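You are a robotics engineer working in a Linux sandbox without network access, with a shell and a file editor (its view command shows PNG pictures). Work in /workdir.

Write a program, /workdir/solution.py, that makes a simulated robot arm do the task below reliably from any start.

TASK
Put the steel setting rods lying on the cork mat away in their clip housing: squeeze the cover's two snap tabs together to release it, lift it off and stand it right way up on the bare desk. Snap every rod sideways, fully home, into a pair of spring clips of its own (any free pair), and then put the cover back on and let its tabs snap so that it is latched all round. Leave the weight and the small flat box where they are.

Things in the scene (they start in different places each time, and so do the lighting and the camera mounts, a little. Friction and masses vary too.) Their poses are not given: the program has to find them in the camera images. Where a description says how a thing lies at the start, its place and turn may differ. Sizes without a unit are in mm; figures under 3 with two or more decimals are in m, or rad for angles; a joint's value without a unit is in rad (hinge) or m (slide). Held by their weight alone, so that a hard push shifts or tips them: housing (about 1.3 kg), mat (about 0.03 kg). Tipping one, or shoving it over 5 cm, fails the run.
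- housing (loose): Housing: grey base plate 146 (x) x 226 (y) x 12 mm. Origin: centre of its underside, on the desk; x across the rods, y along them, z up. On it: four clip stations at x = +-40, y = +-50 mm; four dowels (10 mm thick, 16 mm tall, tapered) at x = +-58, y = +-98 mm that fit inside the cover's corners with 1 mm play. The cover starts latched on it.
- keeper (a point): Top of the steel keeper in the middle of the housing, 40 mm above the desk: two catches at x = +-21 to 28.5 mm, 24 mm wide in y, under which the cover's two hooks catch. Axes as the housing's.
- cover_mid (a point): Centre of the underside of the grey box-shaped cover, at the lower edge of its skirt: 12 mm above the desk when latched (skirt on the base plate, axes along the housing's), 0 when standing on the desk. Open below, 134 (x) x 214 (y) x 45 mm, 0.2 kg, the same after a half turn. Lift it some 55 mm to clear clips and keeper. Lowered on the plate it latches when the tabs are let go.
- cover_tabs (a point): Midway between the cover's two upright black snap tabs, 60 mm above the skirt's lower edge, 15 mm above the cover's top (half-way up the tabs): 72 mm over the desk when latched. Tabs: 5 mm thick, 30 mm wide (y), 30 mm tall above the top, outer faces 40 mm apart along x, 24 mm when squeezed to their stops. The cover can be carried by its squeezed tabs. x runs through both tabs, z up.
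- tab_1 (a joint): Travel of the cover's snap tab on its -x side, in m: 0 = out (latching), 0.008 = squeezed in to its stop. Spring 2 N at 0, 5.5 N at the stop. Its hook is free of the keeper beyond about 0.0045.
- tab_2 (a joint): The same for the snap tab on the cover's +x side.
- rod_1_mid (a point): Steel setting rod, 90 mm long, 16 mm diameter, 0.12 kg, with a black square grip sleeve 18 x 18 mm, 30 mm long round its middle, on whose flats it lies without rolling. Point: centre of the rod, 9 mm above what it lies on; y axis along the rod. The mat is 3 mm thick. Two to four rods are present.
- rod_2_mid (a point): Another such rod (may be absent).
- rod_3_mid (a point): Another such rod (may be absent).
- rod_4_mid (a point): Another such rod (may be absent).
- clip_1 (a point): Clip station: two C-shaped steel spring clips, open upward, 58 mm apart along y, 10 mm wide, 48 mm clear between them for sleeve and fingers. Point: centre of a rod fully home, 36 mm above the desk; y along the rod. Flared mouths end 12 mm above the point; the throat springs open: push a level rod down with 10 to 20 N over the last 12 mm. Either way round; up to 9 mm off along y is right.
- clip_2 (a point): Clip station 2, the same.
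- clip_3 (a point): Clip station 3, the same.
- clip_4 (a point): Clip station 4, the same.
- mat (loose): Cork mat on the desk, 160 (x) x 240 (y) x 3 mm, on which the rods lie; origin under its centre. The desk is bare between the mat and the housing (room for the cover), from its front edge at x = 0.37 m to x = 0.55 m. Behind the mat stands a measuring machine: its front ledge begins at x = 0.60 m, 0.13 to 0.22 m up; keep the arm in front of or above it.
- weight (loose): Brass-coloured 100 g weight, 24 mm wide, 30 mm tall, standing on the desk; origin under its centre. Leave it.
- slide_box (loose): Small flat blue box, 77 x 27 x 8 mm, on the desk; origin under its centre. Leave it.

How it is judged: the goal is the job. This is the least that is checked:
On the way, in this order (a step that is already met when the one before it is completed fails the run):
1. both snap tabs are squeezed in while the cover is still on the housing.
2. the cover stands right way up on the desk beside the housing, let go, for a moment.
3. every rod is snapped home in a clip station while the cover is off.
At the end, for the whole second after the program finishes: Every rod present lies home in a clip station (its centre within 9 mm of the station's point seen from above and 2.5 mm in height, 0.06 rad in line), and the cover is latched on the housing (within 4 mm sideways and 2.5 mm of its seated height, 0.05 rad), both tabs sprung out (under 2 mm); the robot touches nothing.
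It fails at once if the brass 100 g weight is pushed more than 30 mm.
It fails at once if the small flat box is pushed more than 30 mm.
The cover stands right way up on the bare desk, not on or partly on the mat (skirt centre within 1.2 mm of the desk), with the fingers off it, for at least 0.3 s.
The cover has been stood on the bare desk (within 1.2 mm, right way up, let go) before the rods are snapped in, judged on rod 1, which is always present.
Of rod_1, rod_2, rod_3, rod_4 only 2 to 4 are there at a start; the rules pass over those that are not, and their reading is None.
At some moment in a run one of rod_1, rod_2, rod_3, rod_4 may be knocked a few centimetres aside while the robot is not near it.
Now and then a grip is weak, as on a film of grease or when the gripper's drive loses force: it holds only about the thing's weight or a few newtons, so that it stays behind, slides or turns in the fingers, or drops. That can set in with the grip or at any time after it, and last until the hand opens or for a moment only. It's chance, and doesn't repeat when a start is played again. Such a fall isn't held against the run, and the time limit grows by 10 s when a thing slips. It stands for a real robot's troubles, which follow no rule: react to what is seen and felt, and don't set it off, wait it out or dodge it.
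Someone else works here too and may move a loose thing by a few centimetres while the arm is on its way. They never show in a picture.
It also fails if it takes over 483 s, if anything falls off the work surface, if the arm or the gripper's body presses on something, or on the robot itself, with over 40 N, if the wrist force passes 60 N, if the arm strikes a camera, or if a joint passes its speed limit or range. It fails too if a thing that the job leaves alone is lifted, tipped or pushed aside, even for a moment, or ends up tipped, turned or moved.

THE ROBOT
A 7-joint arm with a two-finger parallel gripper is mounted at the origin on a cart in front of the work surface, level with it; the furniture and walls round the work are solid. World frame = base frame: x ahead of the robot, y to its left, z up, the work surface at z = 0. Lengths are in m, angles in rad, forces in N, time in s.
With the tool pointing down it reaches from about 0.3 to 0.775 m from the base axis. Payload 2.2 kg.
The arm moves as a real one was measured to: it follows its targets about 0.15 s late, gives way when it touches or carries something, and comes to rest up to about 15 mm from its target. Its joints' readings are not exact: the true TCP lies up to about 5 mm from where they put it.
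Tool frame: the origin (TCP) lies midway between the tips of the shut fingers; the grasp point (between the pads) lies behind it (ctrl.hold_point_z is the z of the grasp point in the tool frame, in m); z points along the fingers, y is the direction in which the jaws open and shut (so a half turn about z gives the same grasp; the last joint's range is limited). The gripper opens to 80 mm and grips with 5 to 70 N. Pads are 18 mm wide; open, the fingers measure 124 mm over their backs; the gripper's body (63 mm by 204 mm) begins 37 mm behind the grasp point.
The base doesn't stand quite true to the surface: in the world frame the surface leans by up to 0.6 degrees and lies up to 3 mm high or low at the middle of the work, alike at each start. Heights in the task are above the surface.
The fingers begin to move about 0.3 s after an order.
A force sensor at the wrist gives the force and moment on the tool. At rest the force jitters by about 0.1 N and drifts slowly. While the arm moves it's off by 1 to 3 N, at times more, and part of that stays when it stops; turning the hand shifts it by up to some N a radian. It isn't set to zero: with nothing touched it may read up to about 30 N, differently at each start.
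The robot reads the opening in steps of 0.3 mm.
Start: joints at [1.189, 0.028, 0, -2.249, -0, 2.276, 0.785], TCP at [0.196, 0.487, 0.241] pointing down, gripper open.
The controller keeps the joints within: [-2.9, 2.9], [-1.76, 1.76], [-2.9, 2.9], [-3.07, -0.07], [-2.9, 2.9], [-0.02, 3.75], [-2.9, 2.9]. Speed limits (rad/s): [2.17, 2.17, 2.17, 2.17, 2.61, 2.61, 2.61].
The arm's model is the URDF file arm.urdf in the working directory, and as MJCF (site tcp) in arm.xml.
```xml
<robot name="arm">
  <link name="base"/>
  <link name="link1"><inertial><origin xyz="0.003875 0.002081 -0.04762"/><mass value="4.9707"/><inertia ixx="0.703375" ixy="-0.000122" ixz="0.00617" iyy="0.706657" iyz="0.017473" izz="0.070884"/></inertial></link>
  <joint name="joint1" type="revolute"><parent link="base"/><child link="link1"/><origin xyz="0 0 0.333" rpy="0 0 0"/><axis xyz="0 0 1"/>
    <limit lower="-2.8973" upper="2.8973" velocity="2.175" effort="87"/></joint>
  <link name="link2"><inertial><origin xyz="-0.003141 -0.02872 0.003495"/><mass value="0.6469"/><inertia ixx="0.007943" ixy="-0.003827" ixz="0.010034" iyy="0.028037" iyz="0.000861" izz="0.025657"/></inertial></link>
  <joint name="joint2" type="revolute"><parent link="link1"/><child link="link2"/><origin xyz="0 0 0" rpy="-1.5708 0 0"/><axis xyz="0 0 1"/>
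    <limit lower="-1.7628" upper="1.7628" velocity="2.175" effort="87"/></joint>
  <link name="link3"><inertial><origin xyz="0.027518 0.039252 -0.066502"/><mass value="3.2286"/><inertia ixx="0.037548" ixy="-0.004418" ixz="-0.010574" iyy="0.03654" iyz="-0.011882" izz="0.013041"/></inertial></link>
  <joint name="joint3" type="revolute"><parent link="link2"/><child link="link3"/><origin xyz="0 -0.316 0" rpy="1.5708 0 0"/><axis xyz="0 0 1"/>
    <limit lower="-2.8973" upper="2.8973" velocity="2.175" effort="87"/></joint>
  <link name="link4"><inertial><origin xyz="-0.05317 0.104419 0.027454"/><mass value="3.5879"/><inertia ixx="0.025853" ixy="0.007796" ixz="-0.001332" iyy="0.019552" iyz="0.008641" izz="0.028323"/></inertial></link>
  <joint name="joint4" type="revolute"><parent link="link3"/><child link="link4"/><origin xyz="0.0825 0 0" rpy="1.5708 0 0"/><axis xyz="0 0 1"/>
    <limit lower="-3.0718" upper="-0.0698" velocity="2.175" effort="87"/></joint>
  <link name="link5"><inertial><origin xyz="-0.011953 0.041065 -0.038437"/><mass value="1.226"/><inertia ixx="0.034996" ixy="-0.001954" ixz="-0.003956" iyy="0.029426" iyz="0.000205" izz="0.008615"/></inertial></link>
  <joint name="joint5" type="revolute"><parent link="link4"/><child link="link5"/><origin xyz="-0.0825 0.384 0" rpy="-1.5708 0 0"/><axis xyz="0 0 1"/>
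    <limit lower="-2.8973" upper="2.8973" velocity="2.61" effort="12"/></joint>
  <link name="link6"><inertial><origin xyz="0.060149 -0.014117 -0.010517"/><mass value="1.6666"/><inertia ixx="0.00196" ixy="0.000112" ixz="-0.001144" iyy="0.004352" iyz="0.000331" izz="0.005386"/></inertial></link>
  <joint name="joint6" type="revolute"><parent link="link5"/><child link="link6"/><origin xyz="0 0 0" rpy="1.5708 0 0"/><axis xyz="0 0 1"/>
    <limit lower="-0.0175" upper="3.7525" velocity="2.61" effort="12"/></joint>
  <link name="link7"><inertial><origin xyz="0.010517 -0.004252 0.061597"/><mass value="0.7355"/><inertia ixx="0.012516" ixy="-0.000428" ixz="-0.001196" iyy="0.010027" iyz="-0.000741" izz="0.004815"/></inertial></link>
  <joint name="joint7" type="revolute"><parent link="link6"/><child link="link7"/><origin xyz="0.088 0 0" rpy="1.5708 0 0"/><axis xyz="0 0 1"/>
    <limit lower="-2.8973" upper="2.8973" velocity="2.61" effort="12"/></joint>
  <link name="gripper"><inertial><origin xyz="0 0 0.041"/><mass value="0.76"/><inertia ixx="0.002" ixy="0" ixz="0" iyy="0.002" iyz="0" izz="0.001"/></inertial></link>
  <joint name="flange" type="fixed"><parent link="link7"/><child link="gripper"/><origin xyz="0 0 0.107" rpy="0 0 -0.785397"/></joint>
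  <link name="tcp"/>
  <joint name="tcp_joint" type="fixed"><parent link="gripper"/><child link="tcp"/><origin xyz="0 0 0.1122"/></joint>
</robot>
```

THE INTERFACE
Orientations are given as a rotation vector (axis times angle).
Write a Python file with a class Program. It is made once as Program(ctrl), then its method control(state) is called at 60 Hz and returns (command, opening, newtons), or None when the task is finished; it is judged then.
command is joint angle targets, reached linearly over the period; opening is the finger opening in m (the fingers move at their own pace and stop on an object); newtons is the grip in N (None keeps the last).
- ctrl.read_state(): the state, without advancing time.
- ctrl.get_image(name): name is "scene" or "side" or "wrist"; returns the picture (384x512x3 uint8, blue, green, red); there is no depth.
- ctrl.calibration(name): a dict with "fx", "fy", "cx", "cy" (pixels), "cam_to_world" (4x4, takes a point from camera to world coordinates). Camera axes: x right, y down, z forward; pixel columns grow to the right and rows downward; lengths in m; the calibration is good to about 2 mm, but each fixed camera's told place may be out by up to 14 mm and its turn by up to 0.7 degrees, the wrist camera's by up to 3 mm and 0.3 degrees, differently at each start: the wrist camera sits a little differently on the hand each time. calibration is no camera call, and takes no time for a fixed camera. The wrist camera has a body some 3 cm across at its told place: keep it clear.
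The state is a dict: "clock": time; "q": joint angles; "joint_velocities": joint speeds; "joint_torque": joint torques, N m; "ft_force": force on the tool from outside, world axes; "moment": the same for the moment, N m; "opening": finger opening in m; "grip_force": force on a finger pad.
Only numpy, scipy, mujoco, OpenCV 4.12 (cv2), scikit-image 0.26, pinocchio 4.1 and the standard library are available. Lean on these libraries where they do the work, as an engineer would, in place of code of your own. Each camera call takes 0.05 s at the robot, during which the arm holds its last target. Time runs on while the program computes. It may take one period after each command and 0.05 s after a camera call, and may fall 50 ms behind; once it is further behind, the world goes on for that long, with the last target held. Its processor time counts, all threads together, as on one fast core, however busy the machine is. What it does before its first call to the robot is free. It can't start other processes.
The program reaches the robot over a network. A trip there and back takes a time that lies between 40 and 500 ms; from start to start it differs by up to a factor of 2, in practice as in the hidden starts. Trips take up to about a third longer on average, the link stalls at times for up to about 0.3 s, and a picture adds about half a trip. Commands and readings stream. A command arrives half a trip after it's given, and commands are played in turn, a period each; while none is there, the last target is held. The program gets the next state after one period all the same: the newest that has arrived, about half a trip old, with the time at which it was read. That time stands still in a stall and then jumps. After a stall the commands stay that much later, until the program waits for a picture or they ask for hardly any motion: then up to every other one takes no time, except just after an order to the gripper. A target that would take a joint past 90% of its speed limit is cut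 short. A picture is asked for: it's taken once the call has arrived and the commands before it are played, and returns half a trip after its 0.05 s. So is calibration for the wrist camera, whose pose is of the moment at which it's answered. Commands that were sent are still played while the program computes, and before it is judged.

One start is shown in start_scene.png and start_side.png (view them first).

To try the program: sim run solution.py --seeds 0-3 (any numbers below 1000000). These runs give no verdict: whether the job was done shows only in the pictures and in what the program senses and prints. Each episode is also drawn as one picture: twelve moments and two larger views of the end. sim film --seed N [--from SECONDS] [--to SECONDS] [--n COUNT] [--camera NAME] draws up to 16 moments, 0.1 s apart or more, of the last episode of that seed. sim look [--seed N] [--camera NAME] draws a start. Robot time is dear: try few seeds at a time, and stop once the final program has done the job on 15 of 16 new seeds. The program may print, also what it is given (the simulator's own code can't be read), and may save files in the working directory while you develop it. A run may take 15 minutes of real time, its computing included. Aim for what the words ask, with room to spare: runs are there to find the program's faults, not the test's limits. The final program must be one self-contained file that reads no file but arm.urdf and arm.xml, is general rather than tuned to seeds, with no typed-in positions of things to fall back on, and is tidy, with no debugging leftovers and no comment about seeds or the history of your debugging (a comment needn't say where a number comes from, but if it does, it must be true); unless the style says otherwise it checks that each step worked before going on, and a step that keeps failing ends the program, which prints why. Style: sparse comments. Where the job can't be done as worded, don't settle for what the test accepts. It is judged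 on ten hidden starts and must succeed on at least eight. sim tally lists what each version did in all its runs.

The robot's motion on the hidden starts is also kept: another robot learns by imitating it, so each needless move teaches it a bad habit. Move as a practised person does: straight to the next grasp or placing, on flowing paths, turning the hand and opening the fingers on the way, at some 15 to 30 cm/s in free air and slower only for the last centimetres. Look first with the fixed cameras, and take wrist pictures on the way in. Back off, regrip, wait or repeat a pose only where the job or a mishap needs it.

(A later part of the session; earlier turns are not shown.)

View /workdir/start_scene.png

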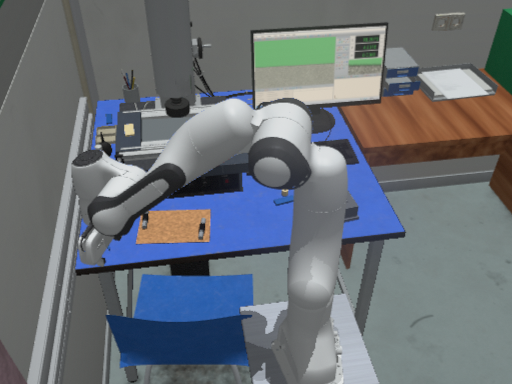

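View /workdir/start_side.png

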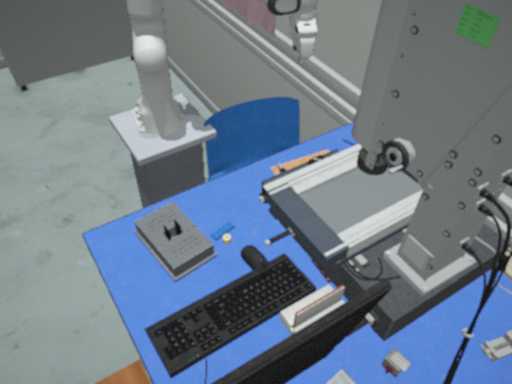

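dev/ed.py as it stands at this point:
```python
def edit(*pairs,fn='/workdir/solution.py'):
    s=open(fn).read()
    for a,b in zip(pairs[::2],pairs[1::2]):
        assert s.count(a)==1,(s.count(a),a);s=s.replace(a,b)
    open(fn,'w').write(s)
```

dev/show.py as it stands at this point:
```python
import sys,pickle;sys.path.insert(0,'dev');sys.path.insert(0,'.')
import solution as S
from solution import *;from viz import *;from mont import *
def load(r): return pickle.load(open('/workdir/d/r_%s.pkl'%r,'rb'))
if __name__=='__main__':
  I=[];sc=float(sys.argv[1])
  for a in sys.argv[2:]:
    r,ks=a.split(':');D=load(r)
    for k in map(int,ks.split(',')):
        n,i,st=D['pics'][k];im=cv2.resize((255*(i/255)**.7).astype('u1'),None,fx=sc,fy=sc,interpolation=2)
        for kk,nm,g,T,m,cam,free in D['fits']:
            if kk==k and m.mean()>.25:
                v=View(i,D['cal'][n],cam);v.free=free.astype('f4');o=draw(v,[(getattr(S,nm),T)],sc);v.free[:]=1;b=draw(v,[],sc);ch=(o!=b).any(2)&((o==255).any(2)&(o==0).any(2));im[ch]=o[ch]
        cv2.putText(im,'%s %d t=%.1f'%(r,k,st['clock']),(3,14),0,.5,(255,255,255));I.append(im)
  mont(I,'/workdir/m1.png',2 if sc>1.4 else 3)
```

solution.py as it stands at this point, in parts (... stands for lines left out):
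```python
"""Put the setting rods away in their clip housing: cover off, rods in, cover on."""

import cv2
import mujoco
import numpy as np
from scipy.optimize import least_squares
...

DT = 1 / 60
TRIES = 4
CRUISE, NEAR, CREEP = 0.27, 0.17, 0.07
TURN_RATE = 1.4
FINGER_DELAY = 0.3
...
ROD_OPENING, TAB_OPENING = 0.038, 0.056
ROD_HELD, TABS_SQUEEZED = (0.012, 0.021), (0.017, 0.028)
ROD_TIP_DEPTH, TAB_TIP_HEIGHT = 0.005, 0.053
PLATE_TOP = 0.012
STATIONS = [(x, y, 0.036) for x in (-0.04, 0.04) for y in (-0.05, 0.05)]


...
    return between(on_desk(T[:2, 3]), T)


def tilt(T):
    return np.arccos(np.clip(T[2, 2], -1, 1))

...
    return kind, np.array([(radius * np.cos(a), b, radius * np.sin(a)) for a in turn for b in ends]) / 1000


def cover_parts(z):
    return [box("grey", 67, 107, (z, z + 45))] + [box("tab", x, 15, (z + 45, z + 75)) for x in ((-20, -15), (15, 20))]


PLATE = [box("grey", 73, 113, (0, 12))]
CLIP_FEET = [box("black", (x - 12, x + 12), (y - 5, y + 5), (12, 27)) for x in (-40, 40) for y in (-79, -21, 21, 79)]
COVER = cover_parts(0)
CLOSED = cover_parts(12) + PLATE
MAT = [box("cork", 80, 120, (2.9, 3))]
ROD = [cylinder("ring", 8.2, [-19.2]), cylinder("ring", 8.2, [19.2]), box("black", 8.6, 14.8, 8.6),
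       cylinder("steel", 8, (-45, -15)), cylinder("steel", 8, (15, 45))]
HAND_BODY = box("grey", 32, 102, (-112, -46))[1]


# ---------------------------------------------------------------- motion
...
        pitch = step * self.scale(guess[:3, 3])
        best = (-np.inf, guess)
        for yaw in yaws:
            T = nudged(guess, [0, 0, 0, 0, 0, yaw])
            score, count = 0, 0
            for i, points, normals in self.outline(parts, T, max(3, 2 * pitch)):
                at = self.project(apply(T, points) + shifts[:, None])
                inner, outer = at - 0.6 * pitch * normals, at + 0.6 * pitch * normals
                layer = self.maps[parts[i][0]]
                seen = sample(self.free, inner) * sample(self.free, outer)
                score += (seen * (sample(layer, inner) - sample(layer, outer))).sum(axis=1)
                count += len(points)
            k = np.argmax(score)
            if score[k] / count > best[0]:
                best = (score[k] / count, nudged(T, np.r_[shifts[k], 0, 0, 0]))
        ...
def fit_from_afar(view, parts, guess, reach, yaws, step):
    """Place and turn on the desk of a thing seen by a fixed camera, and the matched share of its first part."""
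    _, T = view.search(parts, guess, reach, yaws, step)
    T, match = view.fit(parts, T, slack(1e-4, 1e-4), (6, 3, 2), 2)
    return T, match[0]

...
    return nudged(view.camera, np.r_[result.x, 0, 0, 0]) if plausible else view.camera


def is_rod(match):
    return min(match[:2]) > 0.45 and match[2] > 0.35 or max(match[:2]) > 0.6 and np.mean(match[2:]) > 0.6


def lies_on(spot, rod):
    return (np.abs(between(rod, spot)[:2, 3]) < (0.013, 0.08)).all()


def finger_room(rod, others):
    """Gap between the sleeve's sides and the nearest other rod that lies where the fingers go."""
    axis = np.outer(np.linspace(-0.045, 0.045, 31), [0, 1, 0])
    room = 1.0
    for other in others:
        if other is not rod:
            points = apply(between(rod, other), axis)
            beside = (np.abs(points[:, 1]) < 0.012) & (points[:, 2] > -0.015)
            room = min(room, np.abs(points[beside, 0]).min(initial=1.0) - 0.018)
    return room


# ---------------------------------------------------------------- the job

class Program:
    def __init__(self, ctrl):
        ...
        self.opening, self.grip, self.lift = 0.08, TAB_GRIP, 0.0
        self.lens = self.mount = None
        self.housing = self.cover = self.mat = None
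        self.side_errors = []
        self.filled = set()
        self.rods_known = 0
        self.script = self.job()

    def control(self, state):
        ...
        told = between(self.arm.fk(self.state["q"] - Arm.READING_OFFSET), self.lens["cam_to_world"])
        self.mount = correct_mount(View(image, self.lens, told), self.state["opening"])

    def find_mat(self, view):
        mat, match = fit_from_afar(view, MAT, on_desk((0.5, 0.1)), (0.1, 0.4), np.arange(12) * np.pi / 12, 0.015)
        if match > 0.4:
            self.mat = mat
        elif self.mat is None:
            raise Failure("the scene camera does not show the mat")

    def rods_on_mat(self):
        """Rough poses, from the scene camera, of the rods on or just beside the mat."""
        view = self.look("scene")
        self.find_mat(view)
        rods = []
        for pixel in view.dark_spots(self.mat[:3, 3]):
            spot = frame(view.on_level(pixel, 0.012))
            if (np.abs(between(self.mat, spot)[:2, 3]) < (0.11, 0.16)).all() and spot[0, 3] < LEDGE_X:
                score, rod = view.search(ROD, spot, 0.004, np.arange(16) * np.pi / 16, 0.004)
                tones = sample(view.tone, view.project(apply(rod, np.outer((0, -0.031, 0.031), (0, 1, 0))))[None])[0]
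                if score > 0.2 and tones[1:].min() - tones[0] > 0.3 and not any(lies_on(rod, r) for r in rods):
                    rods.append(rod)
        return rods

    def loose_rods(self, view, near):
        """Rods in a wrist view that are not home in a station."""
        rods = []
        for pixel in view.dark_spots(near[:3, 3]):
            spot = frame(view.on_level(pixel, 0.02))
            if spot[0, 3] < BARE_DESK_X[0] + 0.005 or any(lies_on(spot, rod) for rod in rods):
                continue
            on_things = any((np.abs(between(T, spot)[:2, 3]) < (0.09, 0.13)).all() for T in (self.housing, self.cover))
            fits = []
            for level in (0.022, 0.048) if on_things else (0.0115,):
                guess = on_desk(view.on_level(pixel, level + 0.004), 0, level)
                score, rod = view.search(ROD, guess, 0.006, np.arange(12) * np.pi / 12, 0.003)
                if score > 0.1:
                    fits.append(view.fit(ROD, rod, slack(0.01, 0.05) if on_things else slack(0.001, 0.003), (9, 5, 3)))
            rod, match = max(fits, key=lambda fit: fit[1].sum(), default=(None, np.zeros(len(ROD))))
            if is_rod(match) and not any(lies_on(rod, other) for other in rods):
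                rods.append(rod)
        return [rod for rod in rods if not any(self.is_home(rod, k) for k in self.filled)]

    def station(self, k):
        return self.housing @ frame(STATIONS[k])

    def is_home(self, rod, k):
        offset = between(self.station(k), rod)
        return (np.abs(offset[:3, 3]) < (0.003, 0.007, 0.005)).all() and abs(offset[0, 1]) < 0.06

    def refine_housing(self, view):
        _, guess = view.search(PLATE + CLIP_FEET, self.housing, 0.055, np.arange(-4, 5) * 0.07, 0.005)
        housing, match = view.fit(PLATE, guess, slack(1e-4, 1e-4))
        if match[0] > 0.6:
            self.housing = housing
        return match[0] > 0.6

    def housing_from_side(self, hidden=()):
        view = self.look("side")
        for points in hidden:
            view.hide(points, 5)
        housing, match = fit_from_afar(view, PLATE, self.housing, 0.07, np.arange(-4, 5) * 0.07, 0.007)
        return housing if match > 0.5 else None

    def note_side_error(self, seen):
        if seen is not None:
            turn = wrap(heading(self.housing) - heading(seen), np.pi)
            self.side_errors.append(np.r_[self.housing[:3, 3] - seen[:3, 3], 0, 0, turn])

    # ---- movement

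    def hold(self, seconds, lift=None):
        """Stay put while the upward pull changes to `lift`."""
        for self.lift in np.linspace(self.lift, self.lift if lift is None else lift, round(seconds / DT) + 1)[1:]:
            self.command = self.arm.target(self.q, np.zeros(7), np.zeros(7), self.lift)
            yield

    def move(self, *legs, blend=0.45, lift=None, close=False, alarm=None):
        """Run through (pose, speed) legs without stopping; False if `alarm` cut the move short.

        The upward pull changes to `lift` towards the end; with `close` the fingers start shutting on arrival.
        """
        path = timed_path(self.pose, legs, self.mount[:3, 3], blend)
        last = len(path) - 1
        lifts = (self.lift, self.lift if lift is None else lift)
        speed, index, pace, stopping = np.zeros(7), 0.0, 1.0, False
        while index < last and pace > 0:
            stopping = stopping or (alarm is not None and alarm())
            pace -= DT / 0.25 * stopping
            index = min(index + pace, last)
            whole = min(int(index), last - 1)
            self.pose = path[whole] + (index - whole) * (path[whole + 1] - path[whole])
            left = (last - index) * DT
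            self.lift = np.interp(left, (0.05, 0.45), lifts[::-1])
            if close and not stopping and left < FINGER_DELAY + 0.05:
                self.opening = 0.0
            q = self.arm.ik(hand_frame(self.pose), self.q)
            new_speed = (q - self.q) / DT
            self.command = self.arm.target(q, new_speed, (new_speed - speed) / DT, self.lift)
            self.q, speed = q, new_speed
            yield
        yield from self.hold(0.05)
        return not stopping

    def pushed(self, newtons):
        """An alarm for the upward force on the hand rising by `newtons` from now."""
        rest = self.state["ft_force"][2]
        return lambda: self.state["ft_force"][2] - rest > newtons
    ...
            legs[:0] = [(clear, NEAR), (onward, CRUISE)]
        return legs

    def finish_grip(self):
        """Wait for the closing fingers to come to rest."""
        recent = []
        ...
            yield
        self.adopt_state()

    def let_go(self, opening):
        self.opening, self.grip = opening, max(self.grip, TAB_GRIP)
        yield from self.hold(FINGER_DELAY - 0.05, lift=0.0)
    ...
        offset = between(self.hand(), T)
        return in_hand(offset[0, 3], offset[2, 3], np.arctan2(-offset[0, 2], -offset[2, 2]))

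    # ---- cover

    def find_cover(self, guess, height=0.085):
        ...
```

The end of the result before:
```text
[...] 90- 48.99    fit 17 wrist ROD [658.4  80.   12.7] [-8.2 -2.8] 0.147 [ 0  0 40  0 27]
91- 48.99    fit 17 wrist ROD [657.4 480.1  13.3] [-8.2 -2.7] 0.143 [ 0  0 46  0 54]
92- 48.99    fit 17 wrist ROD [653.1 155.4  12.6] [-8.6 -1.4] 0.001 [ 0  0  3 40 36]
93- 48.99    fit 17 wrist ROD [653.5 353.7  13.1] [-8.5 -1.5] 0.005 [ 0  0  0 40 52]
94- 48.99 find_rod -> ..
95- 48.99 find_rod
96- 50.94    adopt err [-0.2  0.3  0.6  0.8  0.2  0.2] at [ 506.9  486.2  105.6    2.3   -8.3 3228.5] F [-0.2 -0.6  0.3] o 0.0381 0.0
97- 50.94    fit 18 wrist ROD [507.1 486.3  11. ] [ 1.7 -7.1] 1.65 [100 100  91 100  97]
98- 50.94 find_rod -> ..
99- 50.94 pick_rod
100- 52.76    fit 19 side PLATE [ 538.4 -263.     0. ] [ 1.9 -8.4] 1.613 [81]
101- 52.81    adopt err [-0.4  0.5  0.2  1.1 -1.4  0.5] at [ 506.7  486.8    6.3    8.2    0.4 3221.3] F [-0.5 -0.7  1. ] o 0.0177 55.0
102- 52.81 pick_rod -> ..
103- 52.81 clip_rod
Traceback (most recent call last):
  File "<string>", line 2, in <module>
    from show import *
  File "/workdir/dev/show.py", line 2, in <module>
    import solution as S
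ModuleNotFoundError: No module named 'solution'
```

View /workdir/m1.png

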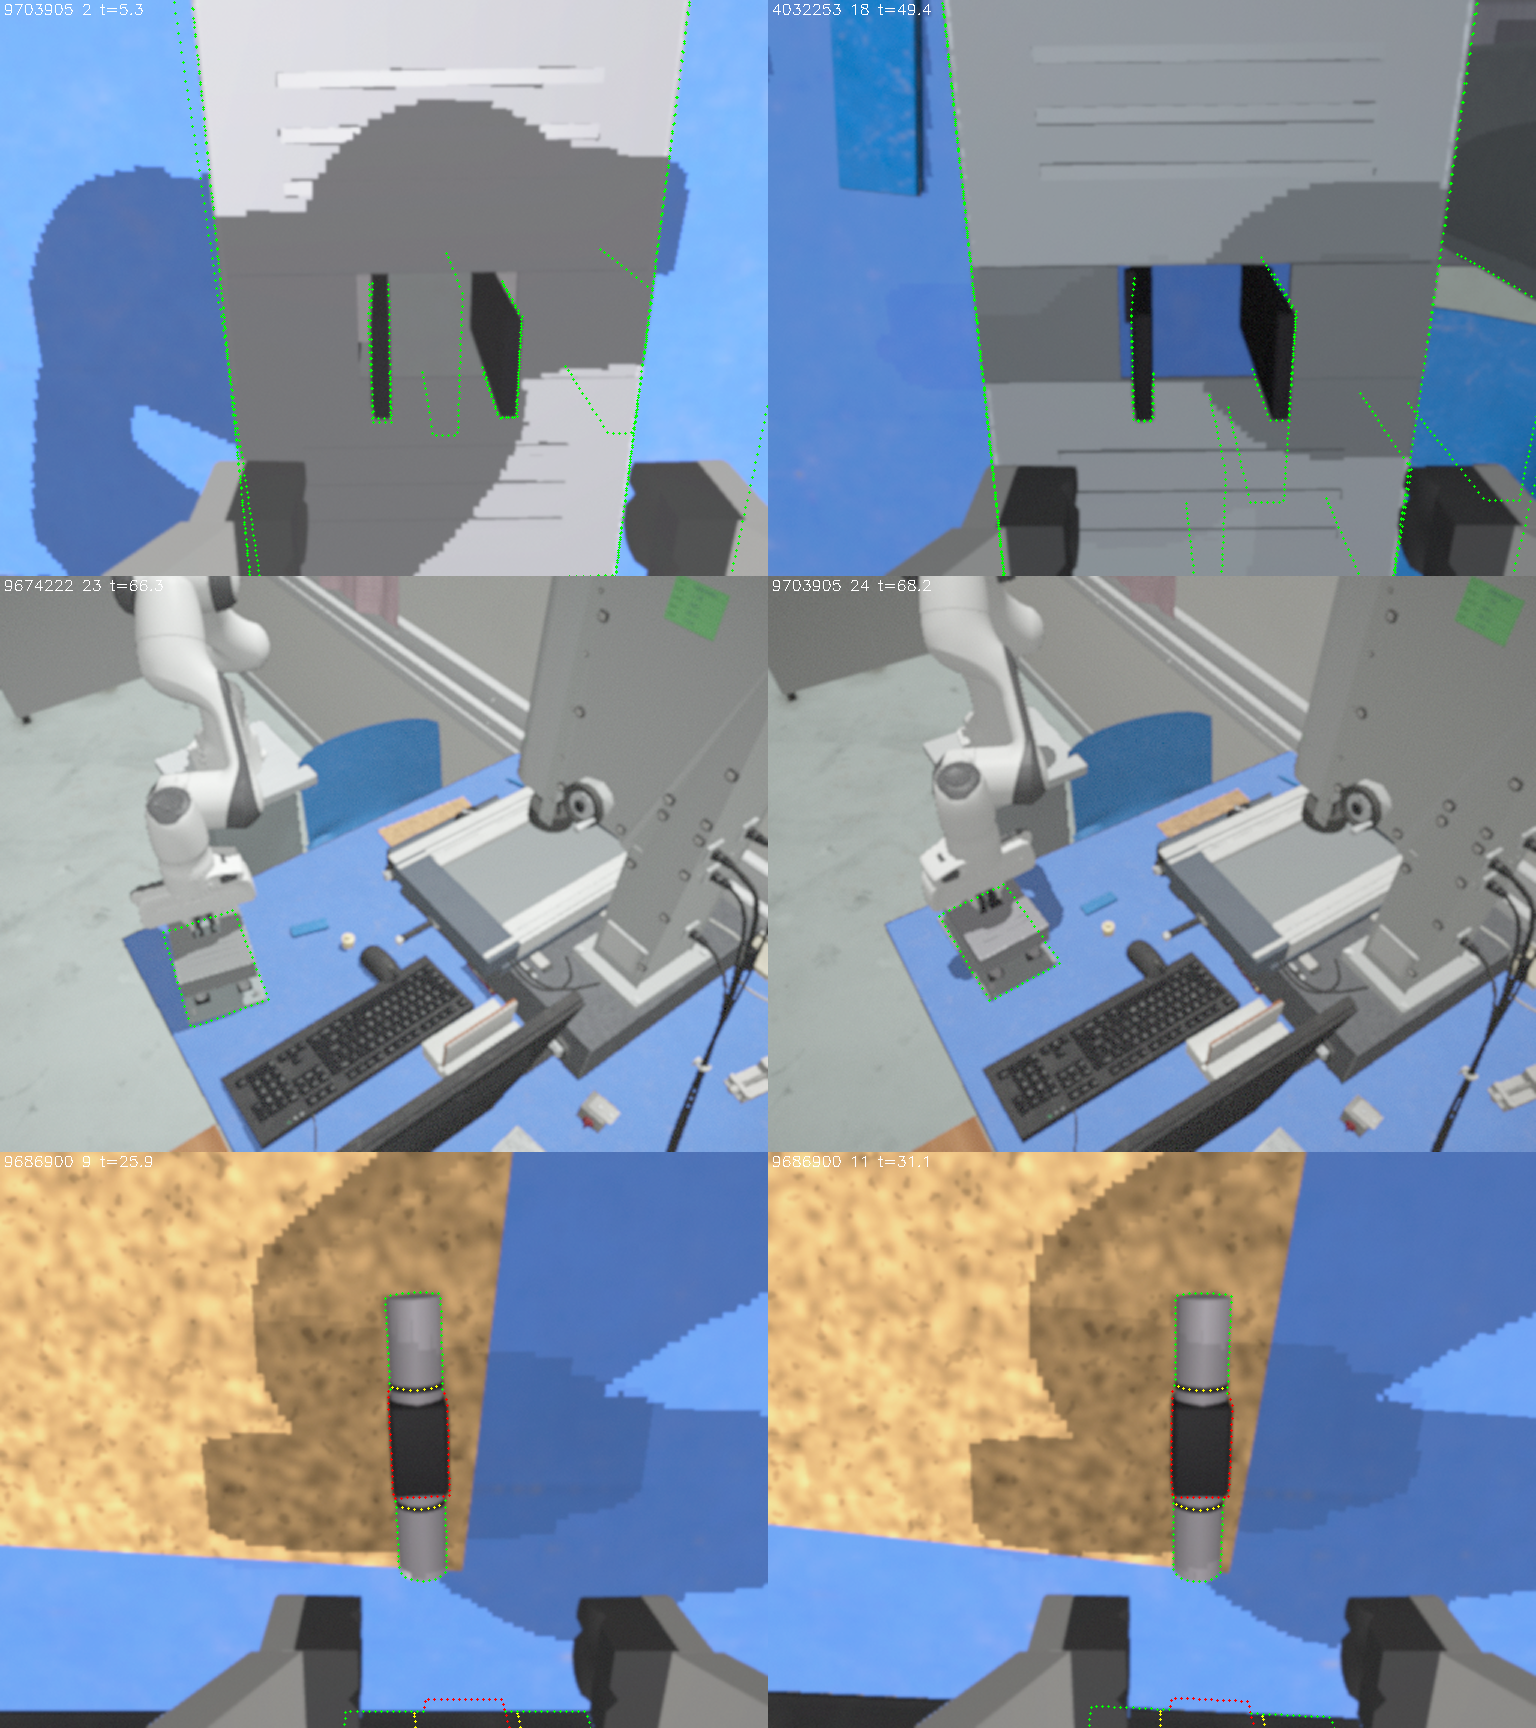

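```bash
cd /workdir/dev; sed -i "1s#.*#import sys,pickle;sys.path[:0]=['/workdir/dev','/workdir']#" show.py; python3 - <<'E'
from ed import edit
edit('''def cover_parts(z):
    return [box("grey", 67, 107, (z, z + 45))] + [box("tab", x, 15, (z + 45, z + 75)) for x in ((-20, -15), (15, 20))]


PLATE = [box("grey", 73, 113, (0, 12))]
CLIP_FEET = [box("black", (x - 12, x + 12), (y - 5, y + 5), (12, 27)) for x in (-40, 40) for y in (-79, -21, 21, 79)]
COVER = cover_parts(0)
CLOSED = cover_parts(12) + PLATE
''','''def cover_parts(z, travel=0.0):
    tabs = [box("tab", (side * (15 - travel), side * (20 - travel)), 15, (z + 45, z + 75)) for side in (-1, 1)]
    return [box("grey", 67, 107, (z, z + 45))] + tabs


def clip_parts(kind, top):
    return [box(kind, (x - 12, x + 12), (y - 5, y + 5), (12, top)) for x in (-40, 40) for y in (-79, -21, 21, 79)]


def top_points(parts):
    """Points spread over the parts' top faces, to stand for them as obstacles."""
    points = []
    for _, corners in parts:
        low, high = corners.min(axis=0), corners.max(axis=0)
        xs, ys = (np.linspace(a, b, int((b - a) / 0.005) + 2) for a, b in zip(low[:2], high[:2]))
        points += [(x, y, high[2]) for x in xs for y in ys]
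    return np.array(points)


PLATE = [box("grey", 72.7, 112.7, (0, 12))]
CLIP_FEET = clip_parts("black", 27)
COVER = cover_parts(0)
CLOSED = cover_parts(12) + PLATE
CLOSED_TABS_STUCK = cover_parts(12, travel=4.5) + PLATE
''',
'''HAND_BODY = box("grey", 32, 102, (-112, -46))[1]
''','''SLEEVE = ROD[:3]
HAND_BODY = box("grey", 32, 102, (-112, -46))[1]
ROD_TOP = top_points([box("steel", 9, 45, 9)])
COVER_TOP = top_points(COVER)
HOUSING_TOP = top_points(clip_parts("steel", 48) + [box("steel", x, 12, (12, 40)) for x in ((-29, -21), (21, 29))])
''',
'''            T = nudged(guess, [0, 0, 0, 0, 0, yaw])
            score, count = 0, 0
''','''            T = guess @ frame(yaw=yaw)
            score, count = 0, 0
''',
'''at - 0.6 * pitch * normals, at + 0.6 * pitch * normals''','''at - 0.55 * pitch * normals, at + 0.55 * pitch * normals''',
'''                score += (seen * (sample(layer, inner) - sample(layer, outer))).sum(axis=1)
                count += len(points)
''','''                weight = np.sqrt(len(points))
                score += weight * (seen * (sample(layer, inner) - sample(layer, outer))).mean(axis=1)
                count += weight
''',
'''slack(1e-4, 1e-4), (6''','''slack(0, 0), (6''')
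s=open('../solution.py').read()
a=s.index('def is_rod');b=s.index('# ---------------------------------------------------------------- the job')
s=s[:a]+'''def is_rod(match):
    both_rings = min(match[:2]) > 0.45 and match[2] > 0.35
    return both_rings or (max(match[:2]) > 0.6 and np.mean(match[2:]) > 0.55)


def within(spot, T, half_sizes):
    return (np.abs(between(T, spot)[:2, 3]) < half_sizes).all()


def lies_on(spot, rod):
    return within(spot, rod, (0.013, 0.08))


def finger_room(rod, obstacles, along=0.0):
    """Free width on the -x and +x sides of a rod for fingers that take it `along` from its middle."""
    x, y, z = apply(np.linalg.inv(rod), obstacles).T
    beside = (np.abs(y - along) < 0.012) & (z > -ROD_TIP_DEPTH - 0.002)
    gap = np.abs(x) - 0.009 - 0.15 * np.maximum(z - 0.009, 0)
    return np.array([gap[beside & (side * x > 0)].min(initial=1.0) for side in (-1, 1)])


'''+s[b:]
a=s.index('    def find_mat');b=s.index('    # ---- movement')
s=s[:a]+'''    def find_mat(self, view):
        mat, match = fit_from_afar(view, MAT, on_desk((0.5, 0.1)), (0.1, 0.4), np.arange(12) * np.pi / 12, 0.015)
        if match > 0.4:
            self.mat = mat
        elif self.mat is None:
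            raise Failure("the scene camera does not show the mat")

    def rods_from_afar(self):
        """Rough poses, from the scene camera, of the rods on and round the mat."""
        view = self.look("scene")
        self.find_mat(view)
        rods = []
        for pixel in view.dark_spots(self.mat[:3, 3]):
            spot = on_desk(view.on_level(pixel, 0.012), 0, 0.012)
            if within(spot, self.mat, (0.13, 0.22)) and BARE_DESK_X[0] + 0.02 < spot[0, 3] < LEDGE_X \\
                    and not within(spot, self.cover, (0.1, 0.12)):
                score, rod = view.search(ROD, spot, 0.004, np.arange(16) * np.pi / 16, 0.004)
                tones = sample(view.tone, view.project(apply(rod, np.outer((0, -0.031, 0.031), (0, 1, 0))))[None])[0]
                if score > 0.25 and tones[1:].min() - tones[0] > 0.3 and not any(lies_on(rod, r) for r in rods):
                    rods.append(rod)
        self.rods_glimpsed = max(self.rods_glimpsed, len(self.filled) + len(rods))
        return rods

    def station(self, k):
        return self.housing @ frame(STATIONS[k])

    def rod_in_station(self, view, k):
        """The rod that lies in a station, home or perched on the clips' mouths, if the view shows one."""
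        best, best_score = None, 0.0
        for height, along in itertools.product((0, 0.009), (0, -0.006, 0.006)):
            guess = self.station(k) @ frame((0, along, height))
            rod, match = view.fit(SLEEVE, guess, (0.0005, 0.003, 0.001, 0.005, 0.005, 0.01), (6, 3))
            if match.sum() > best_score and min(match[:2]) > 0.45 and match[2] > 0.3:
                best, best_score = rod, match.sum()
            if best_score > 2.6:
                break
        return best

    def loose_rods(self, view, near, anywhere):
        """Rods in a wrist view that are not yet clipped in; with `anywhere`, also those on the housing or cover."""
        clipped = [self.station(k) for k in self.filled]
        rods = []
        if anywhere and apart(near, self.housing) < 0.2:
            rods = [self.rod_in_station(view, k) for k in range(len(STATIONS)) if k not in self.filled]
            rods = [rod for rod in rods if rod is not None]
        for pixel in view.dark_spots(near[:3, 3]):
            spot = frame(view.on_level(pixel, 0.02))
            on_things = any(within(spot, T, (0.1, 0.14)) for T in (self.housing, self.cover))
            if not BARE_DESK_X[0] + 0.005 < spot[0, 3] < (0.72 if anywhere else 0.64) \\
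                    or any(lies_on(spot, rod) for rod in rods) \\
                    or (not anywhere and within(spot, self.cover, (0.067, 0.107))):
                continue
            levels = [(0.012 if within(spot, self.mat, (0.09, 0.13)) else 0.009, slack(0.001, 0.004))]
            levels += [(level, slack(0.01, 0.05)) for level in (0.022, 0.05) if on_things and anywhere]
            fits = []
            for level, play in levels:
                guess = on_desk(view.on_level(pixel, level + 0.004), 0, level)
                score, rod = view.search(ROD, guess, 0.006, np.arange(12) * np.pi / 12, 0.003)
                if score > 0.12:
                    fits.append(view.fit(ROD, rod, play, (9, 5, 3)))
            rod, match = max(fits, key=lambda fit: fit[1].sum(), default=(None, np.zeros(len(ROD))))
            if is_rod(match) and not any(lies_on(rod, other) for other in rods) \\
                    and not any(within(rod, station, (0.01, 0.02)) for station in clipped):
                rods.append(rod)
        return rods

    def obstacles(self, rods):
        rods = rods + [self.station(k) for k in self.filled]
        return np.vstack([apply(self.housing, HOUSING_TOP), apply(self.cover, COVER_TOP)]
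                         + [apply(rod, ROD_TOP) for rod in rods])

    def refine_housing(self, view):
        _, guess = view.search(PLATE + CLIP_FEET, self.housing, 0.055, np.arange(-3, 4) * 0.08, 0.005)
        housing, match = view.fit(PLATE, guess, slack(0, 0))
        if match[0] > 0.6:
            self.housing, self.housing_seen_at_yaw = housing, self.pose[5]
        return match[0] > 0.6

    def side_error(self):
        return np.median(self.side_errors, axis=0) if self.side_errors else np.zeros(6)

    def housing_from_side(self, hidden=()):
        """The open housing as the side camera places it, or None; `hidden` are things in the way."""
        view = self.look("side")
        for points in hidden:
            view.hide(points - self.side_error()[:3], 5)
        housing, match = fit_from_afar(view, PLATE, self.housing, 0.07, np.arange(-3, 4) * 0.08, 0.007)
        return housing if match > 0.5 else None

    def note_side_error(self, seen):
        if seen is not None:
            turn = wrap(heading(self.housing) - heading(seen), np.pi)
            self.side_errors.append(np.r_[self.housing[:3, 3] - seen[:3, 3], 0, 0, turn])

'''+s[b:]
a=s.index('    def finish_grip');b=s.index('    def let_go')
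s=s[:a]+'''    def finish_grip(self, limits):
        """Wait for the closing fingers to come to rest; True if they hold something of the expected width."""
        still = self.state
        for _ in range(int(3 / DT)):
            if abs(self.state["opening"] - still["opening"]) > 0.0004:
                still = self.state
            shut = self.state["grip_force"] > 1 or self.state["opening"] < 0.003
            firm = self.gripping(limits) and self.state["grip_force"] > 0.8 * self.grip
            if firm or (shut and self.state["clock"] - still["clock"] > 0.2):
                break
            yield
        self.adopt_state()
        return self.gripping(limits)

'''+s[b:]
a=s.index('    # ---- cover')
s=s[:a]+'''    def carry(self, legs, held, limits, lift=None):
        """Take a held thing along `legs`. Returns None, or where it was if the fingers lost it."""
        last = self.hand() @ held

        def lost():
            if self.state["opening"] > limits[0]:
                last[:] = self.hand() @ held
            return self.state["opening"] <= limits[0]

        yield from self.move(*legs, lift=lift, alarm=lost)
        return last if lost() else None

    # ---- cover

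    def find_cover(self, height):
        """Go above the cover's tabs and measure it; returns whether it lies latched on the housing."""
        self.opening = TAB_OPENING
        guess = self.cover
        for wide in (False, True, False, True):
            level = on_desk(guess[:2, 3], heading(guess), min(guess[2, 3], 0.03))
            hover = self.pose_for(level, in_hand(0, TAB_TIP_HEIGHT))
            yield from self.move(*self.over_to(raised(hover, 0.19 if wide else height)))
            quality, cover, latched = self.measure_cover(self.look_wrist(), level, wide)
            if quality > 0.62:
                self.cover = cover
                if latched:
                    self.housing = on_desk(cover[:2, 3], heading(cover), over_desk(cover)[2, 3] - PLATE_TOP)
                return latched
            if wide:
                guess, _ = fit_from_afar(self.look("side"), COVER, on_desk((0.52, -0.1), 0, 0.015), (0.14, 0.3),
                                         np.arange(16) * np.pi / 16, 0.012)
        raise Failure("the cover cannot be found lying right way up")

    def measure_cover(self, view, guess, wide):
        """(quality, pose, latched) for the likeliest of: on the housing, flat on the desk, lying askew."""
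        near_housing = apart(guess, self.housing) < 0.09
        flat, askew = (slack(0.002, 0.002), (12, 6, 3)), (slack(0.03, 0.3), (30, 20, 12, 6, 3))
        cases = [(CLOSED, 0, flat)] * near_housing + [(COVER, 0, flat)] + [(CLOSED_TABS_STUCK, 0, flat)] * near_housing
        cases += [(COVER, level, askew) for level in (0.015, 0.03, 0.045)]
        yaws = np.arange(-9, 9) * np.pi / 18 if wide else np.arange(-3, 4) * 0.08
        fits = []
        for parts, level, tolerance in cases:
            start = on_desk(guess[:2, 3], heading(guess), level)
            _, T = view.search(parts, start, 0.09 if wide else 0.052, yaws, 0.006 if wide else 0.004)
            T, match = view.fit(parts, T, *tolerance)
            offset = over_desk(T)
            latched = parts is CLOSED and match[1:3].min() > 0.45 and abs(offset[2, 3]) < 0.002 and tilt(offset) < 0.015
            quality = (match[0] + match[1:3].mean()) / 2
            fits.append((quality, T if parts is COVER else T @ frame((0, 0, PLATE_TOP)), latched))
            if quality > 0.72:
                break
        return max(fits, key=lambda fit: fit[0])

    def reach_for_tabs(self):
        """Go down round the tabs and start squeezing; False if the fingers ran into something."""
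        self.grip = TAB_GRIP
        grasp = self.pose_for(self.cover, in_hand(0, TAB_TIP_HEIGHT))
        return (yield from self.move((backed_off(grasp, 0.035), NEAR), (grasp, SLOW), close=True,
                                     alarm=self.pushed(10)))

    def carry_cover(self, legs, held, lift=None):
        self.lift = COVER_WEIGHT
        fell = yield from self.carry(legs, held, TABS_SQUEEZED, lift)
        self.cover = hand_frame(self.pose) @ held if fell is None else fell
        return fell is None

    def cover_place(self):
        """Bare desk beside the housing, well away from the rods, the cover's long side along the desk's edge."""
        housing_edge = apply(self.housing, PLATE[0][1])[:, 1].max()
        spare = apply(self.mat, MAT[0][1])[:, 1].min() - housing_edge - 0.214
        if spare < 0.04:
            raise Failure("there is no room for the cover between the housing and the mat")
        return on_desk((np.mean(BARE_DESK_X), housing_edge + min(0.04, spare / 2) + 0.107))

    def stands_on_desk(self):
        offset = over_desk(self.cover)
        return (apart(self.cover, self.cover_place()) < 0.015 and abs(wrap(heading(self.cover), np.pi)) < 0.08
                and abs(offset[2, 3]) < 0.003 and tilt(offset) < 0.012)

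    def stand_cover(self, held):
        """Carry the gripped cover to the bare desk; True if it is felt to land there flat."""
        down = self.pose_for(self.cover_place(), held, near_yaw=np.pi / 2)
        top = max(self.pose[2] + 0.04, down[2] + PLATE_TOP + 0.075)
        legs = [(raised(self.pose, 0.02), SLOW), (at_height(self.pose, top), NEAR),
                (at_height(down + (self.pose - down) * 0.1, top), CRUISE), (raised(down, 0.05), CRUISE),
                (raised(down, 0.015), NEAR), (raised(down, -0.001), CREEP)]
        if not (yield from self.carry_cover(legs, held, lift=-2.0)):
            return False
        self.catch_up()
        return self.gripping(TABS_SQUEEZED) and abs(self.hand()[2, 3] - down[2]) < 0.003

    def take_cover_off(self):
        self.cover = self.housing @ frame((0, 0, PLATE_TOP))
        yield from self.find_cover(0.085)
        for _ in range(TRIES):
            stood = False
            reached = yield from self.reach_for_tabs()
            self.find_mat(self.look("scene"))
            if reached and (yield from self.finish_grip(TABS_SQUEEZED)):
                stood = yield from self.stand_cover(self.held_pose(self.cover))
            yield from self.let_go(TAB_OPENING)
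            if stood:
                return
            yield from self.finish_opening()
            yield from self.find_cover(0.085)
            if self.stands_on_desk():
                return
        raise Failure("the cover could not be lifted off and stood on the desk")

    def seat_cover(self, held):
        """Carry the gripped cover over the housing and press it on the plate; True if it went all the way down."""
        def seat(shift=0.0):
            return self.pose_for(self.housing @ frame((0, shift, PLATE_TOP)), held, self.housing_seen_at_yaw)

        hover = raised(seat(), 0.068)
        legs = [(raised(hover, -0.02) * [0, 0, 1, 0, 0, 0] + at_height(self.pose, 0), NEAR),
                (at_height(self.pose + (hover - self.pose) * 0.1, hover[2]), CRUISE), (hover, CRUISE)]
        if not (yield from self.carry_cover(legs, held)):
            return False
        seen = self.housing_from_side([apply(self.cover, COVER[0][1]), apply(hand_frame(self.pose), HAND_BODY)])
        self.adopt_state()
        if not self.gripping(TABS_SQUEEZED):
            return False
        if seen is not None and apart(nudged(seen, self.side_error()), self.housing) > 0.01:
            self.housing = nudged(seen, self.side_error())
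            yield from self.move((raised(seat(), 0.066), NEAR))

        # The skirt passes the rods' ends before the dowels guide it, so it gives way to a rod that sticks out.
        reach = np.maximum(self.rod_overhang - 0.005, 0)
        passing = seat(np.clip(reach[1] - reach[0], -0.0015, 0.0015))
        legs = [(raised(passing, 0.05), NEAR), (raised(passing, 0.02), SLOW), (seat(), CREEP)]
        yield from self.move(*legs, lift=-5.0, alarm=self.pushed(18))
        self.catch_up()
        self.cover = self.hand() @ held
        return self.hand()[2, 3] - seat()[2] < 0.003

    def put_cover_on(self):
        yield from self.find_cover(0.075)
        for _ in range(TRIES):
            flat = abs(over_desk(self.cover)[2, 3]) < 0.003 and tilt(over_desk(self.cover)) < 0.015
            start_over = False
            if (yield from self.reach_for_tabs()):
                if flat:
                    self.note_side_error(self.housing_from_side())
                if (yield from self.finish_grip(TABS_SQUEEZED)):
                    held = self.held_pose(self.cover)
                    seated = flat and (yield from self.seat_cover(held))
                    if not seated and self.state["opening"] > TABS_SQUEEZED[0]:
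                        self.adopt_state()
                        start_over = yield from self.stand_cover(held)
            yield from self.let_go(TAB_OPENING)
            yield from self.finish_opening()
            if start_over:
                yield from self.stow_rods()
            if (yield from self.find_cover(0.075)):
                return
        raise Failure("the cover would not latch on the housing")

    # ---- rods

    def find_rod(self, guess, anywhere, wide=False):
        """Go above `guess` and look. Returns the best rod to take there and the things round it, or None."""
        self.opening = ROD_OPENING
        hover = self.pose_for(on_desk(guess[:2, 3], heading(guess), guess[2, 3]), in_hand(0, 0), doubt=0.015)
        yield from self.move(*self.over_to(at_height(hover, 0.22 if wide else max(0.105, hover[2] + 0.085))))
        view = self.look_wrist()
        if apart(guess, self.housing) < 0.12:
            self.refine_housing(view)
        rods = self.loose_rods(view, guess, anywhere)
        self.rods_known = max(self.rods_known, len(self.filled) + len(rods))
        options = [(rod, self.obstacles([other for other in rods if other is not rod])) for rod in rods]
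        return min(options, key=lambda o: apart(o[0], guess) + (finger_room(*o).min() < FINGER_ROOM), default=None)

    def rod_grasp(self, rod, along):
        """Hand pose for a rod, leaning back only as far as the machine's ledge demands."""
        for lean in np.arange(0, 0.56, 0.05):
            for pitch in (lean, -lean):
                pose = self.pose_for(rod @ frame((0, along, 0)), in_hand(0, -ROD_TIP_DEPTH, pitch))
                if max(ledge_overlap(backed_off(pose, by), self.mount[:3, 3]) for by in (0, 0.03)) < 0:
                    return pose
        raise Failure("a rod lies too far under the measuring machine")

    def drag_rod_clear(self, rod, side):
        """Draw a hemmed-in rod to its free side with the shut fingertips pressed on its sleeve."""
        self.opening = 0.0
        moved = rod @ frame((side * 0.035, 0, 0))
        start, end = (self.pose_for(T @ frame((side * 0.006, 0, 0)), in_hand(0, 0.009)) for T in (rod, moved))
        if (yield from self.move((raised(start, 0.03), NEAR), (start, CREEP), lift=-5.0, alarm=self.pushed(15))):
            yield from self.move((end, SLOW), alarm=self.pushed(20))
        self.lift = 0.0
        yield from self.move((raised(self.pose, 0.025), NEAR))
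        return moved

    def stow_rod(self, rod, obstacles):
        """Take one rod and clip it in. Returns None, or where to look for it if that went wrong."""
        along = max((0, -0.005, 0.005), key=lambda a: min(finger_room(rod, obstacles, a).min(), FINGER_ROOM + 0.004))
        room = finger_room(rod, obstacles, along)
        if room.min() < FINGER_ROOM and room.max() > 0.03:
            return (yield from self.drag_rod_clear(rod, 1 if room[1] > room[0] else -1))
        self.opening = np.clip(0.024 + 2 * (room.min() - FINGER_ROOM), 0.024, ROD_OPENING)
        self.grip = ROD_GRIP
        grasp = self.rod_grasp(rod, along)
        if not (yield from self.move((backed_off(grasp, 0.03), NEAR), (grasp, SLOW), close=True,
                                     alarm=self.pushed(10))):
            return rod
        seen = self.housing_from_side() if apart(rod, self.housing) > 0.3 else None
        if not (yield from self.finish_grip(ROD_HELD)):
            return rod
        held = self.held_pose(rod)
        self.lift = ROD_WEIGHT
        if abs(held[2, 1]) > 0.25:
            return (yield from self.lay_rod_down(held))
        return (yield from self.clip_rod(held, seen))

    def rod_as_held(self, view, held):
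        """The rod's pose in the hand as the wrist camera shows it, or None if it has slid or turned too far."""
        camera, view.camera = view.camera, self.mount
        rod, match = view.fit(ROD, held, (0.004, 0.0005, 0.002, 0.003, 0.05, 0.003), (16, 8, 3))
        view.camera = camera
        moved = between(held, rod)
        if max(match[:2]) < 0.5 or tilt(moved) > 0.15 or np.abs(moved[:3, 3]).max() > 0.007:
            return None
        return nudged(held, [rod[0, 3] - held[0, 3], 0, 0, 0, 0, 0])

    def lay_rod_down(self, held):
        """Lay a badly held rod on the emptiest spot of the mat; a loosened grip lets it swing level."""
        yield from self.move((at_height(self.pose, max(self.pose[2], CARRY_Z)), NEAR))
        others = self.rods_from_afar()
        spots = [apply(self.mat, (0, y, 0)) for y in np.arange(-4, 5) * 0.022]
        spot = max(spots, key=lambda s: min([0.07] + [abs(s[1] - other[1, 3]) for other in others]) - 0.01 * s[1])
        place = on_desk((min(spot[0], LEDGE_X - 0.11), spot[1]), np.pi / 2, 0.012)
        down = self.pose_for(place, held)
        fell = yield from self.carry(self.over_to(raised(down, 0.05), CARRY_Z + 0.025), held, ROD_HELD)
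        if fell is not None:
            return at_desk_level(fell)
        self.grip = LOOSE_GRIP
        yield from self.move((raised(down, 0.003), CREEP), alarm=self.pushed(8))
        return place

    def clip_rod(self, held, seen):
        """Carry the gripped rod to a free station and snap it in. Returns None, or where to look for it."""
        k = min(set(range(len(STATIONS))) - self.filled, key=lambda k: apart(self.station(k), self.hand()))
        for hover_z in (CARRY_Z, 0.2):
            hover = at_height(self.pose_for(self.station(k), held), hover_z)
            fell = yield from self.carry(self.over_to(hover), held, ROD_HELD)
            if fell is not None:
                return at_desk_level(fell)
            view = self.look_wrist()
            if self.state["opening"] < ROD_HELD[0]:
                return self.station(k)
            in_fingers = self.rod_as_held(view, held)
            if in_fingers is None:
                return (yield from self.lay_rod_down(held))
            view.hide(apply(self.hand() @ held, box("grey", 10, 47, 10)[1]))
            if self.refine_housing(view):
                break
        else:
            raise Failure("the wrist camera does not show the housing")
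        self.note_side_error(seen)

        home = self.pose_for(self.station(k), in_fingers)
        rest, too_hard = self.state["ft_force"][2], self.pushed(35)
        yield from self.move((raised(home, 0.034), NEAR), (raised(home, 0.014), SLOW), (home, CREEP), lift=-15.0,
                             alarm=lambda: too_hard() or self.state["opening"] < ROD_HELD[0])
        for harder in (22.0, 28.0, None):
            yield from self.hold(0.1)
            self.catch_up()
            short = self.hand()[2, 3] - home[2]
            if short < 0.003 or harder is None or too_hard() or not self.gripping(ROD_HELD):
                break
            yield from self.hold(0.3, lift=-harder)
        if -0.006 < short < 0.003 and self.state["ft_force"][2] - rest > 7 and self.gripping(ROD_HELD):
            self.filled.add(k)
            return None
        return self.station(k)

    def check_stations(self):
        """Look at the whole housing. Returns None, or a station whose rod is not home, which is free again."""
        self.opening = TAB_OPENING
        yield from self.move(*self.over_to(self.pose_for(self.housing, in_hand(-0.015, 0.165))))
        view = self.look_wrist()
        if not self.refine_housing(view):
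            raise Failure("the wrist camera does not show the housing")
        self.rod_overhang = np.zeros(2)
        for k in sorted(self.filled):
            rod = self.rod_in_station(view, k)
            offset = None if rod is None else between(self.station(k), rod)[:3, 3]
            if offset is None or (np.abs(offset) > (0.003, 0.0085, 0.0045)).any():
                self.filled.remove(k)
                return self.station(k)
            end = int(STATIONS[k][1] > 0)
            self.rod_overhang[end] = max(self.rod_overhang[end], offset[1] * np.sign(STATIONS[k][1]))
        return None

    def next_rod(self, stray, empty_spots):
        """Find a rod to take: a stray one first, then those the scene camera shows, then any that is missing."""
        places = []
        if stray is not None:
            places = [(stray, True, False), (stray, True, True)]
        elif len(self.filled) < len(STATIONS):
            rods = [rod for rod in self.rods_from_afar() if all(apart(rod, spot) > 0.015 for spot in empty_spots)]
            places = [(rod, False, False) for rod in sorted(rods, key=lambda rod: rod[0, 3] + 0.2 * rod[1, 3])]
        if len(self.filled) < min(max(self.rods_known, self.rods_glimpsed), len(STATIONS)):
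            beyond_mat = frame(self.mat[:3, 3] + (0, 0.15, 0))
            places += [(on_desk(T[:2, 3], np.pi / 2), True, True)
                       for T in (beyond_mat, self.mat, self.cover, self.housing)]
        yield from self.finish_opening()
        for guess, anywhere, wide in places:
            found = yield from self.find_rod(guess, anywhere, wide)
            if found is not None and (wide or apart(found[0], guess) > 0.08):
                found = yield from self.find_rod(found[0], True)
            if found is not None:
                return found
            if not anywhere:
                empty_spots.append(guess)
        if len(self.filled) < self.rods_known:
            raise Failure("a rod is missing and cannot be found")
        return None

    def stow_rods(self):
        """Clip in rods until none is left and all are seen home. Starts while the fingers open."""
        stray, setbacks, empty_spots = None, 0, []
        while setbacks < 2 * TRIES:
            found = yield from self.next_rod(stray, empty_spots)
            if found is None:
                stray = yield from self.check_stations()
                if stray is None:
                    return
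            else:
                stray = yield from self.stow_rod(*found)
                yield from self.let_go(ROD_OPENING)
            setbacks += stray is not None
        raise Failure("a rod keeps failing to snap home")
'''
open('../solution.py','w').write(s)
edit('import cv2\n','import itertools\n\nimport cv2\n',
'CRUISE, NEAR, CREEP = 0.27, 0.17, 0.07','CRUISE, NEAR, SLOW, CREEP = 0.27, 0.18, 0.085, 0.045',
'PLATE_TOP = 0.012\n','FINGER_ROOM = 0.019\nPLATE_TOP = 0.012\n',
'def tilt(T)','''def at_desk_level(T):
    return on_desk(T[:2, 3], heading(T), 0.02)


def tilt(T)''',
'''        self.side_errors = []
        self.filled = set()
        self.rods_known = 0
''','''        self.housing_seen_at_yaw = None
        self.side_errors = []
        self.filled = set()
        self.rods_known, self.rods_glimpsed = 2, 0
        self.rod_overhang = np.zeros(2)
''',
'''        yield from self.hold(0.05)
        return not stopping''','''        yield from self.hold(0.05)
        if stopping:
            self.catch_up()
            self.adopt_state()
        return not stopping''',
'''(raised(hover, -0.02) * [0, 0, 1, 0, 0, 0] + at_height(self.pose, 0), NEAR)''','''(at_height(self.pose, hover[2] - 0.02), NEAR)''')
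E
cd ..; sed -i 's/rods_on_mat/rods_from_afar/g; s/id(MAT):.MAT./&,id(SLEEVE):"SLEEVE",id(CLOSED_TABS_STUCK):"CLOSED_TABS_STUCK"/' dev/run.py
cat > dev/replay.py <<'E'
from show import *
import glob,time
np.set_printoptions(precision=1,suppress=True,linewidth=200)
class C:
    def read_state(s): return s.st
    def calibration(s,n): return s.D['cal'][n]
    def get_image(s,n): return s.img
def at(D,k):
    c=C();c.D=D;n,c.img,c.st=D['pics'][k];P=Program(c);P.mount=D['mount'];P.lens=D['cal']['wrist']
    for kk,nm,g,T,m,cam,fr in D['fits']:
        if nm=='MAT' and P.mat is None:P.mat=T
        if nm=='PLATE' and D['pics'][kk][0]=='wrist' and P.housing is None:P.housing=on_desk(T[:2,3],heading(T))
        if nm=='COVER' and T[1,3]>-.15:P.cover=T
    return P
if __name__=='__main__':
  for f in sorted(glob.glob('d/r_*.pkl')):
    r=f[4:-4];D=load(r);print(r);done=set()
    for kk,nm,g,T,m,cam,fr in D['fits']:
        n=D['pics'][kk][0]
        if kk in done: continue
        done.add(kk);P=at(D,kk);t=time.time()
        if n=='wrist' and nm in('CLOSED','COVER'):
            h=P.hand();q,T2,l=P.measure_cover(P.look_wrist(),on_desk(h[:2,3]+[.02,-.015],heading(h)+np.pi/2+.05),False);print('  cover',kk,round(q,2),T2[:3,3]*1e3,l,round(time.time()-t,2))
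        if n=='wrist' and nm=='PLATE':
            v=P.look_wrist();H=P.housing;P.housing=nudged(H,[.03,-.025,0,0,0,.1])
            if P.state['opening']<.02: v.hide(apply(P.hand()@in_hand(0,-.005), box("grey", 10, 47, 10)[1]))
            ok=P.refine_housing(v);o=[]
            if P.state['opening']>.05:o=[None if x is None else between(P.station(k),x)[:3,3]*1e3 for k in range(4) for x in [P.rod_in_station(v,k)]]
            print('  plate',kk,ok,(P.housing-H)[:2,3]*1e3,o,round(time.time()-t,2))
        if n=='scene' and kk>3: print('  scene',kk,[(T[:2,3]*1e3).astype(int).tolist() for T in P.rods_from_afar()])
E
python3 dev/replay.py
```

```text
1845477
Traceback (most recent call last):
  File "/workdir/dev/replay.py", line 23, in <module>
    h=P.hand();q,T2,l=P.measure_cover(P.look_wrist(),on_desk(h[:2,3]+[.02,-.015],heading(h)+np.pi/2+.05),False);print('  cover',kk,round(q,2),T2[:3,3]*1e3,l,round(time.time()-t,2))
                      ~~~~~~~~~~~~~~~^^^^^^^^^^^^^^^^^^^^^^^^^^^^^^^^^^^^^^^^^^^^^^^^^^^^^^^^^^^^^^^^^^^^^^^^^^
  File "/workdir/solution.py", line 795, in measure_cover
    cases = [(CLOSED, 0, flat)] * near_housing + [(COVER, 0, flat)] + [(CLOSED_TABS_STUCK, 0, flat)] * near_housing
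            ~~~~~~~~~~~~~~~~~~~~^~~~~~~~~~~~~~
TypeError: can't multiply sequence by non-int of type 'numpy.bool'
```

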